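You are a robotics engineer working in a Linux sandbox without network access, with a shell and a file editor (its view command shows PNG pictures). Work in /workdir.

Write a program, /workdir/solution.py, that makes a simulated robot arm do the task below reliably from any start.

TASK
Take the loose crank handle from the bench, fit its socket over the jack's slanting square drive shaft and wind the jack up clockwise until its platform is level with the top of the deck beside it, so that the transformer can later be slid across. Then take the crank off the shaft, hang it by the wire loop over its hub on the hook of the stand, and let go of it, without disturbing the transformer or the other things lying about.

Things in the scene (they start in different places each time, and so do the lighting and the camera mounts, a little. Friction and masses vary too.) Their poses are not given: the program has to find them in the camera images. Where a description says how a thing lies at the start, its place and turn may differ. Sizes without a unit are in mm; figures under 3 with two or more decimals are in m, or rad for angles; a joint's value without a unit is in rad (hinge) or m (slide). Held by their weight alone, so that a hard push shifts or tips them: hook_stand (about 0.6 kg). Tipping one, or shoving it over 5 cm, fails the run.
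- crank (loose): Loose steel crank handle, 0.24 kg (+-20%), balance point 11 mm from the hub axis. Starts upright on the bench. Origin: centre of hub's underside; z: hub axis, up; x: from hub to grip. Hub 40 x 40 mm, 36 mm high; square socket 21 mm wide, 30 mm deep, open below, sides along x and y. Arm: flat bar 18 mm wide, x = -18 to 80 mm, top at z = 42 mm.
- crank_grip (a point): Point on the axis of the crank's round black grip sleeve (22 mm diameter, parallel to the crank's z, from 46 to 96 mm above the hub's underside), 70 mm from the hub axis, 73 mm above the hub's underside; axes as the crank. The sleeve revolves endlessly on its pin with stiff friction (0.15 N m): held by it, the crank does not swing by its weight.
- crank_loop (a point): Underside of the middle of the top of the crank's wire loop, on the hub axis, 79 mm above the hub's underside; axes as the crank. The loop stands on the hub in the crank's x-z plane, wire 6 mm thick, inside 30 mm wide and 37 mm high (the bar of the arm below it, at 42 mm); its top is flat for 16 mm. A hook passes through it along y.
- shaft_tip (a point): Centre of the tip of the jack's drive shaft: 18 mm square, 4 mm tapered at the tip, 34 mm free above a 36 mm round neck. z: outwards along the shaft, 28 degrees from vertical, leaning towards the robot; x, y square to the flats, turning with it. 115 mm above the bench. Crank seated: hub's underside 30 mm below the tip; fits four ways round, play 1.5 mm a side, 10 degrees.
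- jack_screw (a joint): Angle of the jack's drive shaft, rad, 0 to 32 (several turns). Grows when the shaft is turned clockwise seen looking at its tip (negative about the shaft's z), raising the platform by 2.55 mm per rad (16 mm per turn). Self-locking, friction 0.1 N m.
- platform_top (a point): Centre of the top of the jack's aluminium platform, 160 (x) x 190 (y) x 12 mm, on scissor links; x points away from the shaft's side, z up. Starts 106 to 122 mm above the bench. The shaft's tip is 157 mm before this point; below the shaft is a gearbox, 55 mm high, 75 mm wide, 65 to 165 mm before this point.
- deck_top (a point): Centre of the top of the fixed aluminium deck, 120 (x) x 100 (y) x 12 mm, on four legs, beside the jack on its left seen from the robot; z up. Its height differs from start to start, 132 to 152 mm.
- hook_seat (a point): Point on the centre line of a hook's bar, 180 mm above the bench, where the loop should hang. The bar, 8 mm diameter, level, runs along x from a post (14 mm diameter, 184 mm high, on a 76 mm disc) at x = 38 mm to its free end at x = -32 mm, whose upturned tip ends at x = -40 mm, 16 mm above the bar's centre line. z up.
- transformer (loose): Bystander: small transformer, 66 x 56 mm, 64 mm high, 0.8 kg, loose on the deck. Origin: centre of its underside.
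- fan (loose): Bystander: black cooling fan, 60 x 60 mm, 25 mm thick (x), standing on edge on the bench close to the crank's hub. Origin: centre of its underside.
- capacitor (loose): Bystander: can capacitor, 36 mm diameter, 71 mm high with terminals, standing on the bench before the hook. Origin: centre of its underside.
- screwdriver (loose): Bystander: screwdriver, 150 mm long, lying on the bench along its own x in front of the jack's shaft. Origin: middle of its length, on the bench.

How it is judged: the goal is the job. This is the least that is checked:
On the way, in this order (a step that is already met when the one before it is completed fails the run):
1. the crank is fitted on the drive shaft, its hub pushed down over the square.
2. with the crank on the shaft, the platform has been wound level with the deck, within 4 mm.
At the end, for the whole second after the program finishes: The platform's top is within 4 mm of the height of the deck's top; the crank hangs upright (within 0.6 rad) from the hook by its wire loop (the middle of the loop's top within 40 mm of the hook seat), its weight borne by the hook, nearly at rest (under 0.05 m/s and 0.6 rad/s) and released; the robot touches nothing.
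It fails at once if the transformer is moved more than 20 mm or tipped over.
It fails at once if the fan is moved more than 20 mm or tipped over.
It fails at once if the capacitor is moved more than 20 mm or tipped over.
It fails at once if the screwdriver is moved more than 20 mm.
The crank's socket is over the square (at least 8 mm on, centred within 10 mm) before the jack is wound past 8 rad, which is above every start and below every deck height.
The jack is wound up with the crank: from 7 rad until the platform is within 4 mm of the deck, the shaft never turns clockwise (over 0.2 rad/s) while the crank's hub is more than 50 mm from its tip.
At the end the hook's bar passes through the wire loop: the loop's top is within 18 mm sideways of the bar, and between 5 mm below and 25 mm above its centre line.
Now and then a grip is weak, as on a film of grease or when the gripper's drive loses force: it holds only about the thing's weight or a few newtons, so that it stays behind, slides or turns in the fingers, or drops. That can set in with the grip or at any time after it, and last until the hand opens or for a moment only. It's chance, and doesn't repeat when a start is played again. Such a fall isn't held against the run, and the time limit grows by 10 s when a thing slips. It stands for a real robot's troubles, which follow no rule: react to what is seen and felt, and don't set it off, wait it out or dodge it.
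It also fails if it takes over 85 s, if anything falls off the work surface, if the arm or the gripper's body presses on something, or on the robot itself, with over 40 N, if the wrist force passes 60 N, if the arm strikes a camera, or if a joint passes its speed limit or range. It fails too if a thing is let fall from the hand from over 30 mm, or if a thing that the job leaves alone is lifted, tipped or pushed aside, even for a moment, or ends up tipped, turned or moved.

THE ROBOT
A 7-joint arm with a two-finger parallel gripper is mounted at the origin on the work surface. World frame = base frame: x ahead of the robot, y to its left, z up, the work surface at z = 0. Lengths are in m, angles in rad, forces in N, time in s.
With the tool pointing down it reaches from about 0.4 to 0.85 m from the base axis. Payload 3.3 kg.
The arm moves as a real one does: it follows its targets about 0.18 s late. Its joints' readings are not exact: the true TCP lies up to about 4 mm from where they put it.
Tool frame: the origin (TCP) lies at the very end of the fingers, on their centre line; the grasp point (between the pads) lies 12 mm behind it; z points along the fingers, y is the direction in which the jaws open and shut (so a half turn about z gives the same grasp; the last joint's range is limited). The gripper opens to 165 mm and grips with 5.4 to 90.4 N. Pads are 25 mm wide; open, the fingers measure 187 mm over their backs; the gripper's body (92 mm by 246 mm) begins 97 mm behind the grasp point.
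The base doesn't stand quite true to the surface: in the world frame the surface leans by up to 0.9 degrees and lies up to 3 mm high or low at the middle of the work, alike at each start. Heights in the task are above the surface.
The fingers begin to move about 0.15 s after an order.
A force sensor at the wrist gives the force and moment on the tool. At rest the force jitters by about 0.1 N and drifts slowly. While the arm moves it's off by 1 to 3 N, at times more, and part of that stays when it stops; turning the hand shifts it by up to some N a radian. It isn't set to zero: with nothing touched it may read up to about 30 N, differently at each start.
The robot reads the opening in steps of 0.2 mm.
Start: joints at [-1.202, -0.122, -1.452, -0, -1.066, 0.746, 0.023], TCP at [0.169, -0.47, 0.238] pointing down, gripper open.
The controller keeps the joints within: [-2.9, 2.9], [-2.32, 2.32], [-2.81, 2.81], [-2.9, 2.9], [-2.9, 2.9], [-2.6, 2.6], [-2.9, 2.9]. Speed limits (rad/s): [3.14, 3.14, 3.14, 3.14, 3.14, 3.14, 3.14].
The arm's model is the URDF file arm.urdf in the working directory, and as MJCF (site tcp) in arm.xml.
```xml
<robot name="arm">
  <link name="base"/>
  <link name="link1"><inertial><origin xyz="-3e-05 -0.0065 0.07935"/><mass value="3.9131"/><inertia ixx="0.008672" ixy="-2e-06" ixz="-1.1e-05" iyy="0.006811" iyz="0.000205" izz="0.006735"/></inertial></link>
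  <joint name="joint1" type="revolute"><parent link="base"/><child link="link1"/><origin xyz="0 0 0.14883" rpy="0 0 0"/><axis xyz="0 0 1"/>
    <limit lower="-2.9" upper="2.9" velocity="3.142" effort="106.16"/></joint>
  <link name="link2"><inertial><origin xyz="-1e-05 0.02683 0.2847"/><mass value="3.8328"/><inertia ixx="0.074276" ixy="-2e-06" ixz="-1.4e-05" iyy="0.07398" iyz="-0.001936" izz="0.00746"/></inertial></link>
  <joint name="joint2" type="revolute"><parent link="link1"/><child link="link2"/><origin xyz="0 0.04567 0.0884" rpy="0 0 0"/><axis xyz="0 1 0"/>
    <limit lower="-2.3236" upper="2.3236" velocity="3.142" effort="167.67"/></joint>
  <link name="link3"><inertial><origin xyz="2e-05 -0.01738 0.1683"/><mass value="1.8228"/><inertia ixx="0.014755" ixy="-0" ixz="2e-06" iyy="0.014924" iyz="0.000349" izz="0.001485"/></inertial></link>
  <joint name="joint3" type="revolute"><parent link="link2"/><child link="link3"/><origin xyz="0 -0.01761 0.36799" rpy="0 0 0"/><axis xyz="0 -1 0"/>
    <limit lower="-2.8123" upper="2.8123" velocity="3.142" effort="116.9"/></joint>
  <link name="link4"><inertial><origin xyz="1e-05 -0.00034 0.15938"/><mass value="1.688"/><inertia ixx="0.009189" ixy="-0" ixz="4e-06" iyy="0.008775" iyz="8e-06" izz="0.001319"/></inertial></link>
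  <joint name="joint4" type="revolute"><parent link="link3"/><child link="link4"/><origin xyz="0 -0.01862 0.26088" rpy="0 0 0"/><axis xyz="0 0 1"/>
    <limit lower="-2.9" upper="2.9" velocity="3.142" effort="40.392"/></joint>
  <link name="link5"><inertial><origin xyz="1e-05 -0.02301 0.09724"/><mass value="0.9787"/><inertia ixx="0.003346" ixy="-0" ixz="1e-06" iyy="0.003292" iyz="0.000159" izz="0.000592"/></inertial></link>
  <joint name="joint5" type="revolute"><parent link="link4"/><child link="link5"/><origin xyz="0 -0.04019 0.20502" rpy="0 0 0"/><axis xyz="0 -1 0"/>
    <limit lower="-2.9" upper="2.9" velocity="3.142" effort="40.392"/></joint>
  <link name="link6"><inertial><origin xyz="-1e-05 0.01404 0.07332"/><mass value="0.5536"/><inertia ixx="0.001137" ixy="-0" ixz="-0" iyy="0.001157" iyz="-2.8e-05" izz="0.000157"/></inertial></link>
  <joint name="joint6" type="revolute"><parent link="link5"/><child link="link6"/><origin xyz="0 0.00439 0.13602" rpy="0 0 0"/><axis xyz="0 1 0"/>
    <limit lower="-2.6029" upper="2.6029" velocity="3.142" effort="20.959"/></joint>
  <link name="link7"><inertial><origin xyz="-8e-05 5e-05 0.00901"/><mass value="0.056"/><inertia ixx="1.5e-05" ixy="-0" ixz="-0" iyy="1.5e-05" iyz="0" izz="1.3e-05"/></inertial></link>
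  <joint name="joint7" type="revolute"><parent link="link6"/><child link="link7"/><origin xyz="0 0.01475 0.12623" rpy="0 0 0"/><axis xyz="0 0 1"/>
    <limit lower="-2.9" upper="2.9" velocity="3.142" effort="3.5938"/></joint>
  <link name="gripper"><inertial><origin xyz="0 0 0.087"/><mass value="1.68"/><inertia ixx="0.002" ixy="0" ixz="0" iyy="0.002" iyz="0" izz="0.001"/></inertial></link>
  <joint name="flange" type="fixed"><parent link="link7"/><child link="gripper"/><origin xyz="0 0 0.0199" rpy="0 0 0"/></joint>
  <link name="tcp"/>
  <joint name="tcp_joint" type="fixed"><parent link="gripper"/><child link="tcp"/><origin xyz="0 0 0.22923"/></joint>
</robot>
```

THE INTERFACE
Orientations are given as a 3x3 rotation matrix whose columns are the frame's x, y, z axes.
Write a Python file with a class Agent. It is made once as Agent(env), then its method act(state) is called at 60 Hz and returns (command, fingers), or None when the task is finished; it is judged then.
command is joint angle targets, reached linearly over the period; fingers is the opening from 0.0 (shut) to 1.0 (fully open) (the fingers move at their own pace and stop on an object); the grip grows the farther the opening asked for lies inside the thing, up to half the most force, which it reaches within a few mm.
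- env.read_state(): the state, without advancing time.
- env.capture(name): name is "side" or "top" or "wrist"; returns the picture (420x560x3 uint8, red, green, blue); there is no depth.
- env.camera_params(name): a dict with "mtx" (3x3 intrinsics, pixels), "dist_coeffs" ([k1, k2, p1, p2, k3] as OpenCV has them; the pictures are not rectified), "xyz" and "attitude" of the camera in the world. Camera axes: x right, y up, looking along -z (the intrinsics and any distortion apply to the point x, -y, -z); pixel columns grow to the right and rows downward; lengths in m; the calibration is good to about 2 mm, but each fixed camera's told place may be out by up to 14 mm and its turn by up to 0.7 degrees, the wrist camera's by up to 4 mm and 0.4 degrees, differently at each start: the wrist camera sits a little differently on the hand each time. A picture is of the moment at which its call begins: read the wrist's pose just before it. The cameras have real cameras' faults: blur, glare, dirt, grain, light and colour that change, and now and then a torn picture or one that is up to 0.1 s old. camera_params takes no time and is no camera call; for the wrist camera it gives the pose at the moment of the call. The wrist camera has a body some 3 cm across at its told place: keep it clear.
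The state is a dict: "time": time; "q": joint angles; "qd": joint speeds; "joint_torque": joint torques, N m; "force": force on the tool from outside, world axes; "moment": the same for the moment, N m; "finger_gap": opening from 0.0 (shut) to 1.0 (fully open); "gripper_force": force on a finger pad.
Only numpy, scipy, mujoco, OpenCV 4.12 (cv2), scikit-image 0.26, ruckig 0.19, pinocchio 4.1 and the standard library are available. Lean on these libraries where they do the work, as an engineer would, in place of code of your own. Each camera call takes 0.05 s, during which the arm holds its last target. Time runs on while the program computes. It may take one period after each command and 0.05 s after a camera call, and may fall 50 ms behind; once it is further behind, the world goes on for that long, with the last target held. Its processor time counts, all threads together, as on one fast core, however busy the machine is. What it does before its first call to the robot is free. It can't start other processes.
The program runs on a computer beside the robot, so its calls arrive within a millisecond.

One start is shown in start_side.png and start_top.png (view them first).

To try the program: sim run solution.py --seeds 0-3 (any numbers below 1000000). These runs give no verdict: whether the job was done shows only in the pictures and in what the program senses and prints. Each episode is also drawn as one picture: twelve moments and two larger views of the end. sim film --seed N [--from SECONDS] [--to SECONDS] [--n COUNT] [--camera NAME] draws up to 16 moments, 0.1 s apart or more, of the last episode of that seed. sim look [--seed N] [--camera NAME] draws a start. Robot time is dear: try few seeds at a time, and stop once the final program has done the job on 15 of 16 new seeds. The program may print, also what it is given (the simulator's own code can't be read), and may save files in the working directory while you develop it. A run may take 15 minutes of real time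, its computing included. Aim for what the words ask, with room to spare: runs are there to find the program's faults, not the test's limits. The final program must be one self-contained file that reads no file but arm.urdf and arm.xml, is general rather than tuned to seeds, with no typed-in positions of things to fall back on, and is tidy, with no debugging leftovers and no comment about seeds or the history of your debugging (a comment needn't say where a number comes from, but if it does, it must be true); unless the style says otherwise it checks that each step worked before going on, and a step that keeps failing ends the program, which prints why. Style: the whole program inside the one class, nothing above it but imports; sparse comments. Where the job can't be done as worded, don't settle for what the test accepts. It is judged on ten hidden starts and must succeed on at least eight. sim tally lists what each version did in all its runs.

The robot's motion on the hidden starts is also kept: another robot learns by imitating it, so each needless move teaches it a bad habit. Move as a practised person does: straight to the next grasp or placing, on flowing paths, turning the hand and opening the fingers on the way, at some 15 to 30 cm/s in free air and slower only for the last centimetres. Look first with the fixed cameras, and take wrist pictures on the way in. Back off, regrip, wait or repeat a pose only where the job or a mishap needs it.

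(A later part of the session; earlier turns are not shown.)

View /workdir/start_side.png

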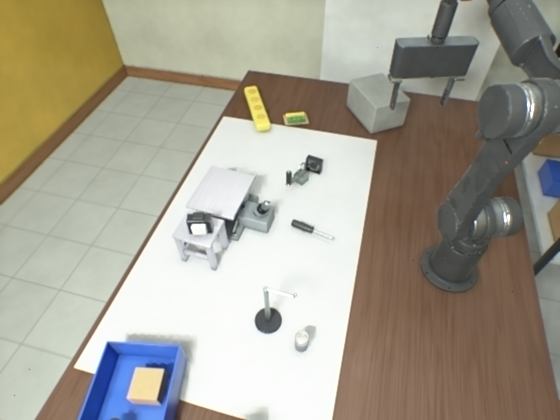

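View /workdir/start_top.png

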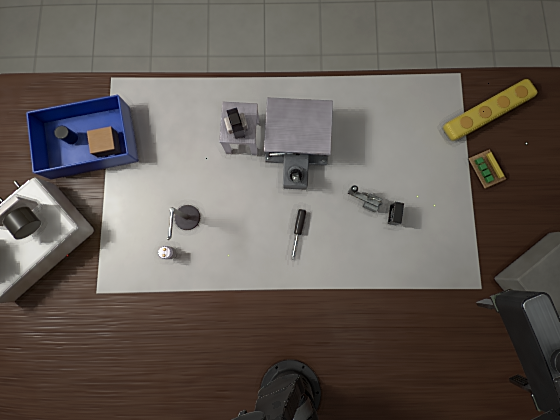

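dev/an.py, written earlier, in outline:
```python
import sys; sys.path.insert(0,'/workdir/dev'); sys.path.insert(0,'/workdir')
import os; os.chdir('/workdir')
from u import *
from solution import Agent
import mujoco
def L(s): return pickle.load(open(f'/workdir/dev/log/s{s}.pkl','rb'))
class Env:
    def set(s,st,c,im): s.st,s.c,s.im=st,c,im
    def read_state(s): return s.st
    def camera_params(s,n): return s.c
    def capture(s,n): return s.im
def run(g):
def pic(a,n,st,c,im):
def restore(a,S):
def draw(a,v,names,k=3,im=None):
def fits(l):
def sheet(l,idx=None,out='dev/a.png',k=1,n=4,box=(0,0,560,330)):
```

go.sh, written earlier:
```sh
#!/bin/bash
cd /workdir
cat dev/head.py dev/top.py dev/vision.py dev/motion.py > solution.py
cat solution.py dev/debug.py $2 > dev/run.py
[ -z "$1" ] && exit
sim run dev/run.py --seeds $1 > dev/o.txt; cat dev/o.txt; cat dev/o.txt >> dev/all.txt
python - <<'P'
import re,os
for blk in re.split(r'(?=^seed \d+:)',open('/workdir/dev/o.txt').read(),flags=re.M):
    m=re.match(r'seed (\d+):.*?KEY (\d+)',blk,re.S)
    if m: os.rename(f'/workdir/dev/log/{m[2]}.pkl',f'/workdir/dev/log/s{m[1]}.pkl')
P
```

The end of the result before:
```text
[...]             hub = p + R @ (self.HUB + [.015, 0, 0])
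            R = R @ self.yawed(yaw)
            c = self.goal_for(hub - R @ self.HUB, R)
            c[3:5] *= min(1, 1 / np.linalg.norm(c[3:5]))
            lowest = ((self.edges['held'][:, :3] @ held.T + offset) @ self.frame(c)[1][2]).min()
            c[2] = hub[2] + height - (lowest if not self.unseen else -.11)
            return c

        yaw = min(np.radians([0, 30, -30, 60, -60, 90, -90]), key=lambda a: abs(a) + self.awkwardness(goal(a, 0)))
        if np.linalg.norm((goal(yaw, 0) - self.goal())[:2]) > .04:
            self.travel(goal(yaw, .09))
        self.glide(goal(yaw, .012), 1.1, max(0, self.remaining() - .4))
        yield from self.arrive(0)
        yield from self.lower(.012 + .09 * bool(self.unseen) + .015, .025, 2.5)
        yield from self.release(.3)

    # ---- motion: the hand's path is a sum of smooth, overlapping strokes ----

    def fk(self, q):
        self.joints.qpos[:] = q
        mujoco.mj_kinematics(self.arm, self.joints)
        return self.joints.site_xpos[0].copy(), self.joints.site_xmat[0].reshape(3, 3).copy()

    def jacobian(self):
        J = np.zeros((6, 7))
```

```bash
cd /workdir/dev && ./go.sh 100-107 dev/touch.py | cut -c1-420; md5sum ../solution.py
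```

```text
seed 100: ran (41.77 s, 0.08 s of it while the program computed)
  peaks (forces smoothed over 0.04 s; joint_speed as a share of its limit): {'wrist_N': 11.34, 'joint_speed': 0.62}
  printed:
    TOUCH deck-platform -0.7 mm, slope 8.6 mrad
    KEY 81169 0.0:survey 0.4:survey/find_on_bench 0.5:pick_up/grasp 5.7:seat 9.3:seat/insert 10.9:seat 11.1:wind 20.2:unseat 21.4:hang 25.7:hang/lower 26.2:hang 27.9:hang/hangs 28.3:probe 40.4:
    deck [134.9 168.8 148. ] shortfall -0.1 bench [-1.7  3.1  0.4]
    heights [(157.1, -6.9, 0.029), (156.9, -7.1, 0.031), (156.8, -7.2, 0.03), (156.6, -7.2, 0.028), (156.5, -7.4, 0.029), (156.7, -7.2, 0.029), (148.0, -7.1, 0.028)]
seed 101: ran (36.1 s, 0.07 s of it while the program computed)
  peaks (forces smoothed over 0.04 s; joint_speed as a share of its limit): {'wrist_N': 12.59, 'joint_speed': 0.58}
  printed:
    TOUCH deck-platform -0.7 mm, slope 8.5 mrad
    KEY 12919 0.0:survey 0.4:survey/find_on_bench 0.5:pick_up/grasp 3.8:seat 6.8:seat/insert 8.7:seat 8.8:wind 14.8:unseat 15.9:hang 20.2:hang/lower 20.7:hang 22.4:hang/hangs 22.7:probe 34.7:
    deck [106.2 172.9 149.1] shortfall 0.1 bench [-1.   6.5  2.3]
    heights [(149.1, 0.2, 0.021), (148.8, -0.5, 0.019), (148.5, -0.6, 0.022), (148.7, -0.4, 0.023), (148.7, -0.3, 0.025), (149.1, -0.3, 0.024)]
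seed 102: ran (38.13 s, 0.05 s of it while the program computed)
  peaks (forces smoothed over 0.04 s; joint_speed as a share of its limit): {'wrist_N': 17.7, 'joint_speed': 0.65}
  printed:
    TOUCH deck-platform 1.0 mm, slope 8.4 mrad
    KEY 33118 0.0:survey 0.4:survey/find_on_bench 0.5:pick_up/grasp 5.6:seat 9.8:seat/insert 11.5:seat 11.6:wind 16.4:unseat 17.6:hang 21.7:hang/lower 22.2:hang 23.9:hang/hangs 24.2:probe 36.8:
    deck [124.1 166.2 149.5] shortfall 0.3 bench [-0.8  3.8 -1.6]
    heights [(149.7, 8.9, 0.026), (149.2, 8.7, 0.027), (149.2, 8.4, 0.031), (149.4, 8.0, 0.032), (149.3, 7.9, 0.029), (149.3, 8.0, 0.03), (149.5, 8.0, 0.031)]
seed 103: ran (36.08 s, 0.1 s of it while the program computed)
  peaks (forces smoothed over 0.04 s; joint_speed as a share of its limit): {'wrist_N': 21.9, 'joint_speed': 0.46}
  printed:
    TOUCH deck-platform -0.2 mm, slope 8.6 mrad
    KEY 87604 0.0:survey 0.4:survey/find_on_bench 0.5:pick_up/grasp 5.2:seat 8.9:seat/insert 10.8:seat 10.9:wind 15.7:unseat 16.9:hang 20.5:hang/lower 20.6:hang 22.4:hang/hangs 22.6:probe 34.7:
    deck [129.5 163.  137.8] shortfall 0.3 bench [-1.9  8.9  2.8]
    heights [(138.4, -2.5, 0.026), (138.3, -2.5, 0.028), (138.5, -2.6, 0.025), (138.6, -2.7, 0.026), (138.0, -3.1, 0.025), (137.8, -3.3, 0.027), (137.8, -3.2, 0.028)]
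seed 104: ran (37.08 s, 0.05 s of it while the program computed)
  peaks (forces smoothed over 0.04 s; joint_speed as a share of its limit): {'wrist_N': 12.92, 'joint_speed': 0.46}
  printed:
    TOUCH deck-platform -0.5 mm, slope 8.2 mrad
    KEY 19100 0.0:survey 0.4:survey/find_on_bench 0.5:pick_up/grasp 5.3:seat 8.9:seat/insert 10.8:seat 10.9:wind 16.1:unseat 17.3:hang 21.2:hang/lower 21.7:hang 23.4:hang/hangs 23.7:probe 35.8:
    deck [109.6 170.4 147.2] shortfall 0.2 bench [-0.9  7.4  6.7]
    heights [(147.1, 3.9, 0.026), (147.1, 4.1, 0.025), (147.3, 4.0, 0.024), (147.4, 4.0, 0.021), (147.3, 3.9, 0.022), (147.4, 3.9, 0.022), (147.2, 3.8, 0.022)]
seed 105: ran (35.7 s)
  peaks (forces smoothed over 0.04 s; joint_speed as a share of its limit): {'wrist_N': 12.26, 'joint_speed': 0.42}
  printed:
    TOUCH deck-platform -0.4 mm, slope 8.6 mrad
    KEY 00645 0.0:survey 0.4:survey/find_on_bench 0.5:pick_up/grasp 3.8:seat 7.5:seat/insert 9.2:seat 9.3:wind 15.1:unseat 16.3:hang 20.1:hang/lower 20.5:hang 22.2:hang/hangs 22.5:probe 34.4:
    deck [111.1 163.9 148.4] shortfall 0.2 bench [-0.7  4.1 -1.3]
    heights [(151.6, 1.7, 0.022), (149.8, 1.7, 0.023), (149.1, 1.2, 0.024), (148.7, 1.0, 0.03), (148.8, 1.0, 0.029), (148.4, 0.7, 0.03)]
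seed 106: ran (2.45 s)
  peaks (forces smoothed over 0.04 s; joint_speed as a share of its limit): {'wrist_N': 0.06, 'joint_speed': 0.0}
  printed:
    Stopped: cannot find the jack.
    KEY 62428 0.0:survey 1.1:
    deck [115. 167. 142.] shortfall 28.0 bench [0. 0. 0.]
    heights []
seed 107: ran (34.9 s, 0.1 s of it while the program computed)
  peaks (forces smoothed over 0.04 s; joint_speed as a share of its limit): {'wrist_N': 13.39, 'joint_speed': 0.42}
  printed:
    TOUCH deck-platform -0.1 mm, slope 8.3 mrad
    KEY 14260 0.0:survey 0.4:survey/find_on_bench 0.5:pick_up/grasp 3.9:seat 7.2:seat/insert 9.1:seat 9.2:wind 14.1:unseat 15.2:hang 19.1:hang/lower 19.3:hang 21.1:hang/hangs 21.5:probe 33.5:
    deck [115.4 161.6 140.2] shortfall 0.2 bench [-2.3 -0.4  0.2]
    heights [(142.1, 0.6, 0.026), (140.8, -0.3, 0.027), (140.4, -0.8, 0.027), (140.2, -0.9, 0.024), (140.2, -1.2, 0.026), (140.4, -1.0, 0.027), (140.2, -1.2, 0.028)]
seed 100 drawn, picture: /workdir/pics/film_65_100.png
seed 101 drawn, picture: /workdir/pics/film_65_101.png
seed 102 drawn, picture: /workdir/pics/film_65_102.png
seed 103 drawn, picture: /workdir/pics/film_65_103.png
seed 104 drawn, picture: /workdir/pics/film_65_104.png
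seed 105 drawn, picture: /workdir/pics/film_65_105.png
seed 106 drawn, picture: /workdir/pics/film_65_106.png
seed 107 drawn, picture: /workdir/pics/film_65_107.png
8 run
9e27a163e4249196293d39db89aaddcc  ../solution.py
```

```bash
cd /workdir/dev && mkdir -p log5 && cp log/s10[0-7].pkl log5/ && OPENBLAS_NUM_THREADS=1 python - <<'E'
from an import *
l=L(106); a=Agent(Env())
for f in l['fits']: restore(a,f['after']); print(f['pic'],f['names'],round(f['share'],2),(a.pose('jack')[0]*1e3).round())
cv2.imwrite('dev/a.png',grid([cv2.resize(l['pics'][i][3],None,fx=1.7,fy=1.7) for i in (1,2,7,8)],2))
for s in (102,103):
    l=L(s); F=[(round(k['time'],2),k['phase'],k['felt'].round(0)) for k in l['ticks'] if np.linalg.norm(k['felt'])>11 and 'probe' not in k['phase']]; print(s,F[::3])
ticks(l,19,21,4)
fits(l)
l=L(100); sheet(l,idx=[1,2]+[f['pic'] for f in l['fits'] if f['phase']=='wind'],out='dev/b.png',n=3,box=(0,0,560,420))
E
```

View /workdir/dev/a.png

View /workdir/dev/b.png

```text
0 ['hand'] 0.62 [550.   0.   0.]
1 ['jack', 'platform', 'neck'] 0.25 [740.  64.   0.]
2 ['jack', 'platform', 'neck'] 0.18 [740.  64.   0.]
1 ['jack', 'platform', 'neck'] 0.32 [848. 129.   1.]
2 ['jack', 'platform', 'neck'] 0.19 [848. 129.   1.]
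1 ['jack', 'platform', 'neck'] 0.18 [456. 328.   0.]
2 ['jack', 'platform', 'neck'] 0.18 [456. 328.   0.]
3 ['jack', 'platform', 'neck'] 0.23 [740.  64.   0.]
4 ['jack', 'platform', 'neck'] 0.21 [740.  64.   0.]
3 ['jack', 'platform', 'neck'] 0.3 [848. 128.   1.]
4 ['jack', 'platform', 'neck'] 0.2 [848. 128.   1.]
3 ['jack', 'platform', 'neck'] 0.13 [456. 328.   0.]
4 ['jack', 'platform', 'neck'] 0.18 [456. 328.   0.]
5 ['jack', 'platform', 'neck'] 0.23 [740.  64.   0.]
6 ['jack', 'platform', 'neck'] 0.2 [740.  64.   0.]
5 ['jack', 'platform', 'neck'] 0.34 [848. 129.   1.]
6 ['jack', 'platform', 'neck'] 0.22 [848. 129.   1.]
7 ['jack', 'platform', 'neck'] 0.23 [740.  64.   0.]
8 ['jack', 'platform', 'neck'] 0.19 [740.  64.   0.]
7 ['jack', 'platform', 'neck'] 0.33 [848. 129.   1.]
8 ['jack', 'platform', 'neck'] 0.23 [848. 129.   1.]
102 [(0.73, 'pick_up/grasp', array([ 9., -7., -1.])), (0.95, 'pick_up/grasp', array([ 8., -7., -1.])), (1.0, 'pick_up/grasp', array([ 8., -8., -2.])), (1.08, 'pick_up/grasp', array([ 8., -8., -1.])), (1.33, 'pick_up/grasp', array([ 9., -7., -2.])), (1.38, 'pick_up/grasp', array([ 9., -7., -2.])), (1.53, 'pick_up/grasp', array([ 9., -7., -1.])), (1.93, 'pick_up/grasp', array([ 8., -8., -1.])), (1.98, 'pick_up/grasp', array([ 9., -7., -0.])), (2.03, 'pick_up/grasp', array([ 9., -7., -1.])), (2.08, 'pick_up/grasp', array([ 9., -7., -2.])), (2.13, 'pick_up/grasp', array([ 9., -6., -1.])), (2.22, 'pick_up/grasp', array([ 9., -6., -1.])), (2.27, 'pick_up/grasp', array([ 9., -7., -3.])), (2.32, 'pick_up/grasp', array([ 8., -8., -2.])), (2.37, 'pick_up/grasp', array([10., -8., -4.])), (2.42, 'pick_up/grasp', array([ 9., -7., -1.])), (2.47, 'pick_up/grasp', array([ 9., -6., -1.])), (2.52, 'pick_up/grasp', array([ 9., -7., -2.])), (2.65, 'pick_up/grasp', array([ 9., -7., -1.])), (2.72, 'pick_up/grasp', array([ 8., -7., -3.])), (2.77, 'pick_up/grasp', array([ 9., -8., -3.])), (2.82, 'pick_up/grasp', array([ 8., -8., -2.])), (3.17, 'pick_up/grasp', array([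 9., -7.,  1.])), (3.22, 'pick_up/grasp', array([ 9., -7., -0.])), (3.72, 'pick_up/grasp', array([ 9., -7., -1.])), (3.87, 'pick_up/grasp', array([10., -7., -1.])), (3.92, 'pick_up/grasp', array([10., -7., -0.])), (3.97, 'pick_up/grasp', array([10., -6., -1.])), (4.02, 'pick_up/grasp', array([10., -7., -2.])), (4.07, 'pick_up/grasp', array([ 9., -8., -1.])), (4.12, 'pick_up/grasp', array([10., -8., -1.])), (4.17, 'pick_up/grasp', array([ 9., -7., -1.])), (4.4, 'pick_up/grasp', array([10., -5., -1.])), (17.08, 'unseat', array([ 7.,  2., -9.])), (17.13, 'unseat', array([  9.,   4., -12.])), (17.18, 'unseat', array([  8.,   3., -10.]))]
103 [(1.75, 'pick_up/grasp', array([ 2.,  0., 11.])), (1.8, 'pick_up/grasp', array([ 2., -1., 12.])), (1.85, 'pick_up/grasp', array([ 3., -0., 11.])), (1.9, 'pick_up/grasp', array([ 2., -0., 11.])), (1.95, 'pick_up/grasp', array([ 1., -0., 12.])), (2.0, 'pick_up/grasp', array([ 2., -0., 12.])), (2.05, 'pick_up/grasp', array([ 3., -1., 11.])), (2.1, 'pick_up/grasp', array([ 4., -2., 11.])), (2.15, 'pick_up/grasp', array([ 3., -2., 11.])), (2.2, 'pick_up/grasp', array([ 3., -2., 11.])), (2.25, 'pick_up/grasp', array([ 3., -1., 11.])), (3.28, 'pick_up/grasp', array([ 2., -1., 11.])), (3.47, 'pick_up/grasp', array([ 3., -1., 11.])), (3.52, 'pick_up/grasp', array([ 2.,  0., 11.])), (13.13, 'wind', array([-9., -6.,  5.])), (15.03, 'wind', array([10.,  0., -5.])), (16.42, 'unseat', array([ 9., -0., -6.])), (16.47, 'unseat', array([13., -1., -9.])), (16.52, 'unseat', array([ 19.,  -1., -12.]))]
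19.00 hang [ 334.9 -198.5  169.7] F [ 0.3 -0.1 -0.1] M [ 0.47 -0.2  -0.02] gap 21.1 grip 45
19.07 hang [ 336.1 -199.5  169.5] F [-0.6 -0.6 -0.2] M [ 0.53 -0.18 -0.03] gap 21.1 grip 45
19.13 hang [ 337.6 -200.   169.4] F [ 0.  -0.7  0.1] M [ 0.55 -0.17 -0.04] gap 21.1 grip 45
19.20 hang [ 339.6 -200.2  169.3] F [-0.1  0.1  0.3] M [ 0.55 -0.15 -0.03] gap 21.1 grip 45
19.27 hang [ 342.7 -199.6  169.3] F [-0.9 -0.8  0.3] M [ 0.5  -0.08 -0.03] gap 21.1 grip 45
19.33 hang [ 347.7 -197.7  169.2] F [-0.3  0.6  0.3] M [ 0.51 -0.13 -0.06] gap 21.1 grip 45
19.40 hang [ 353.9 -195.5  169.2] F [-0.   0.   0.5] M [ 0.51 -0.13 -0.04] gap 21.1 grip 45
19.47 hang [ 361.2 -192.8  169.2] F [-1.2 -0.7  0.9] M [ 0.54 -0.13 -0.04] gap 21.1 grip 45
19.53 hang [ 369.3 -189.8  169.1] F [-1.6 -0.8  1.2] M [ 0.53 -0.16 -0.04] gap 21.1 grip 45
19.60 hang [ 377.8 -186.6  169.1] F [-1.4 -1.2  1.7] M [ 0.53 -0.18 -0.03] gap 21.1 grip 45
19.67 hang [ 386.4 -183.3  169.1] F [-0.6 -0.3  0.8] M [ 0.54 -0.22 -0.04] gap 21.1 grip 45
19.73 hang [ 394.6 -179.7  169. ] F [0.3 0.1 0.3] M [ 0.53 -0.2  -0.01] gap 21.1 grip 45
19.85 hang [ 406.3 -175.2  168.9] F [1.2 0.3 1.3] M [ 0.56 -0.27 -0.01] gap 21.1 grip 45
19.92 hang [ 410.8 -173.7  168.9] F [ 1.2 -0.7  0.9] M [ 0.55 -0.25 -0.02] gap 21.1 grip 45
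19.98 hang [ 413.9 -172.8  168.9] F [ 1.  -0.5  0. ] M [ 0.58 -0.24 -0.04] gap 21.1 grip 45
20.05 hang [ 416.  -172.2  168.8] F [ 0.3 -0.3  0.2] M [ 0.55 -0.24 -0.02] gap 21.1 grip 45
20.12 hang [ 417.1 -172.2  168.5] F [ 0.7 -0.2  0.3] M [ 0.56 -0.23 -0.03] gap 21.1 grip 45
20.18 hang [ 417.9 -172.4  167.8] F [ 0.  -0.3 -0.1] M [ 0.57 -0.14 -0.02] gap 21.1 grip 45
20.25 hang [ 419.4 -173.   167.4] F [ 0.1 -0.6  0.5] M [ 0.5  -0.23 -0.01] gap 21.1 grip 45
20.32 hang [ 420.5 -173.5  165.4] F [ 0.9 -0.7  0.1] M [ 0.54 -0.26 -0.02] gap 21.1 grip 45
20.38 hang [ 420.3 -173.8  162.3] F [ 1.2 -0.4  0.2] M [ 0.55 -0.19 -0.04] gap 21.1 grip 45
20.45 hang [ 419.9 -174.2  159.3] F [ 1.  -0.7  0.1] M [ 0.57 -0.19 -0.05] gap 21.1 grip 45
20.52 ng/lower [ 419.7 -174.6  157.1] F [-0.   0.1  0. ] M [ 0.56 -0.2  -0.05] gap 21.1 grip 45
20.58 ng/lower [ 419.6 -174.9  155.8] F [-0.1  0.3  0.3] M [ 0.55 -0.21 -0.02] gap 21.1 grip 45
20.65 hang [ 419.8 -175.1  155.1] F [-0.5  1.3  2.3] M [ 0.54 -0.17 -0.04] gap 21.1 grip 45
20.72 hang [ 419.9 -175.3  154.4] F [-0.6  1.4  3. ] M [ 0.45 -0.22 -0.06] gap 21.1 grip 45
20.78 hang [ 419.8 -175.4  154.4] F [-0.7  1.6  3.4] M [ 0.53 -0.19 -0.04] gap 21.1 grip 45
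20.85 hang [ 419.8 -175.4  154.4] F [-0.7  1.7  3.3] M [ 0.52 -0.19 -0.05] gap 21.1 grip 45
20.92 hang [ 419.8 -175.4  154.4] F [-0.9  1.6  2.8] M [ 0.6  -0.11 -0.03] gap 21.5 grip 9
20.98 hang [ 419.8 -175.7  154.5] F [0.1 0.6 2.4] M [ 0.34 -0.3  -0.03] gap 22.3 grip 0
0.08 survey #0 hand 0.85 [ 187.9 -547.4  445.6] yaw -160.1 
3.67 pick_up/grasp #3 crank 0.75 [492.7 170.3  72.2] yaw -25.4 
4.10 pick_up/grasp #4 crank 0.75 [491.2 167.6  72.7] yaw -25.2 
5.72 seat #5 held 0.75 [  0.1  -0.2 -18.8] tilt [ 0.2 -0.2] b 104.4
6.50 seat #6 held 0.60 [ -0.1  -0.2 -19.1] tilt [ 0.2 -0.3] b 104.5
6.53 seat #6 jack 0.74 [562.1  19.3 113.7] yaw 8.1 spin -0.0 votes 0.00
6.85 seat #7 held 0.71 [ -0.2  -0.2 -19.4] tilt [ 0.3 -0.4] b 104.7
6.88 seat #7 jack 0.68 [561.9  19.  113.6] yaw 73.2 spin 62.0 votes 0.84
7.20 seat #8 held 0.74 [ -0.2  -0.3 -19.4] tilt [ 0.3 -0.5] b 104.8
7.23 seat #8 jack 0.69 [560.8  18.3 113.3] yaw 73.2 spin 62.0 votes 1.49
7.55 seat #9 held 0.75 [ -0.3  -0.3 -19.3] tilt [ 0.2 -0.5] b 104.8
7.58 seat #9 jack 0.68 [560.2  18.  113.4] yaw 73.1 spin 62.0 votes 2.06
7.80 seat #10 held 0.65 [ -0.5  -0.2 -19.4] tilt [ 0.2 -0.5] b 104.8
7.83 seat #10 jack 0.74 [559.9  17.7 113.3] yaw 73.1 spin 62.0 votes 2.59
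8.68 seat #11 held 0.70 [ -0.6  -0.1 -19.6] tilt [ 0.1 -0.5] b 104.8
8.72 seat #11 jack 0.73 [559.9  16.8 113.3] yaw 73.2 spin 62.0 votes 3.06
10.92 seat #12 held 0.73 [ -0.6  -0.1 -19.7] tilt [-0.1 -0.2] b 105.0
11.03 wind #13 jack 0.76 [560.   16.6 113.2] yaw 73.2 spin 62.0 votes 0.00
11.38 wind #14 jack 0.73 [560.   16.5 113. ] yaw 73.1 spin 62.0 votes 0.00
11.73 wind #15 jack 0.64 [559.9  16.5 112.5] yaw 45.3 spin 33.7 votes 0.00
12.08 wind #16 jack 0.67 [559.5  17.1 112.3] yaw -0.4 spin -7.6 votes 0.00
13.47 wind #17 jack 0.52 [560.   17.  112.9] yaw 168.0 spin 162.0 votes 0.00
13.87 wind #18 jack 0.49 [560.1  16.9 112.5] yaw 116.7 spin 110.6 votes 0.00
14.28 wind #19 jack 0.59 [560.4  17.3 112.5] yaw 67.8 spin 56.3 votes 0.00
16.92 unseat #21 held 0.64 [ -0.2  -0.3 -19.4] tilt [-2.3  0.2] b -6.7
17.75 hang #22 held 0.69 [ -0.2  -0.  -19.6] tilt [-2.5  0.7] b -6.6
17.78 hang #22 stand 0.68 [ 442.9 -236.4  175.6] yaw 20.4 
18.45 hang #23 held 0.68 [ -0.3   0.1 -19.7] tilt [-2.4  1.1] b -6.6
18.48 hang #23 stand 0.74 [ 440.8 -235.5  175. ] yaw 20.1 
18.80 hang #24 held 0.74 [ -0.3   0.2 -19.8] tilt [-2.4  1.1] b -6.7
18.83 hang #24 stand 0.78 [ 440.8 -235.   174.9] yaw 19.9 
19.85 hang #25 held 0.71 [ -0.4   0.2 -19.8] tilt [-2.5  1.1] b -6.7
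19.88 hang #25 stand 0.60 [ 440.7 -234.9  175. ] yaw 19.9 
22.48 hang/hangs #26 crank 0.76 [ 419.2 -172.9  171.1] yaw 109.9 
22.65 hang/hangs #27 crank 0.74 [ 419.1 -173.1  172.5] yaw 110.0
```

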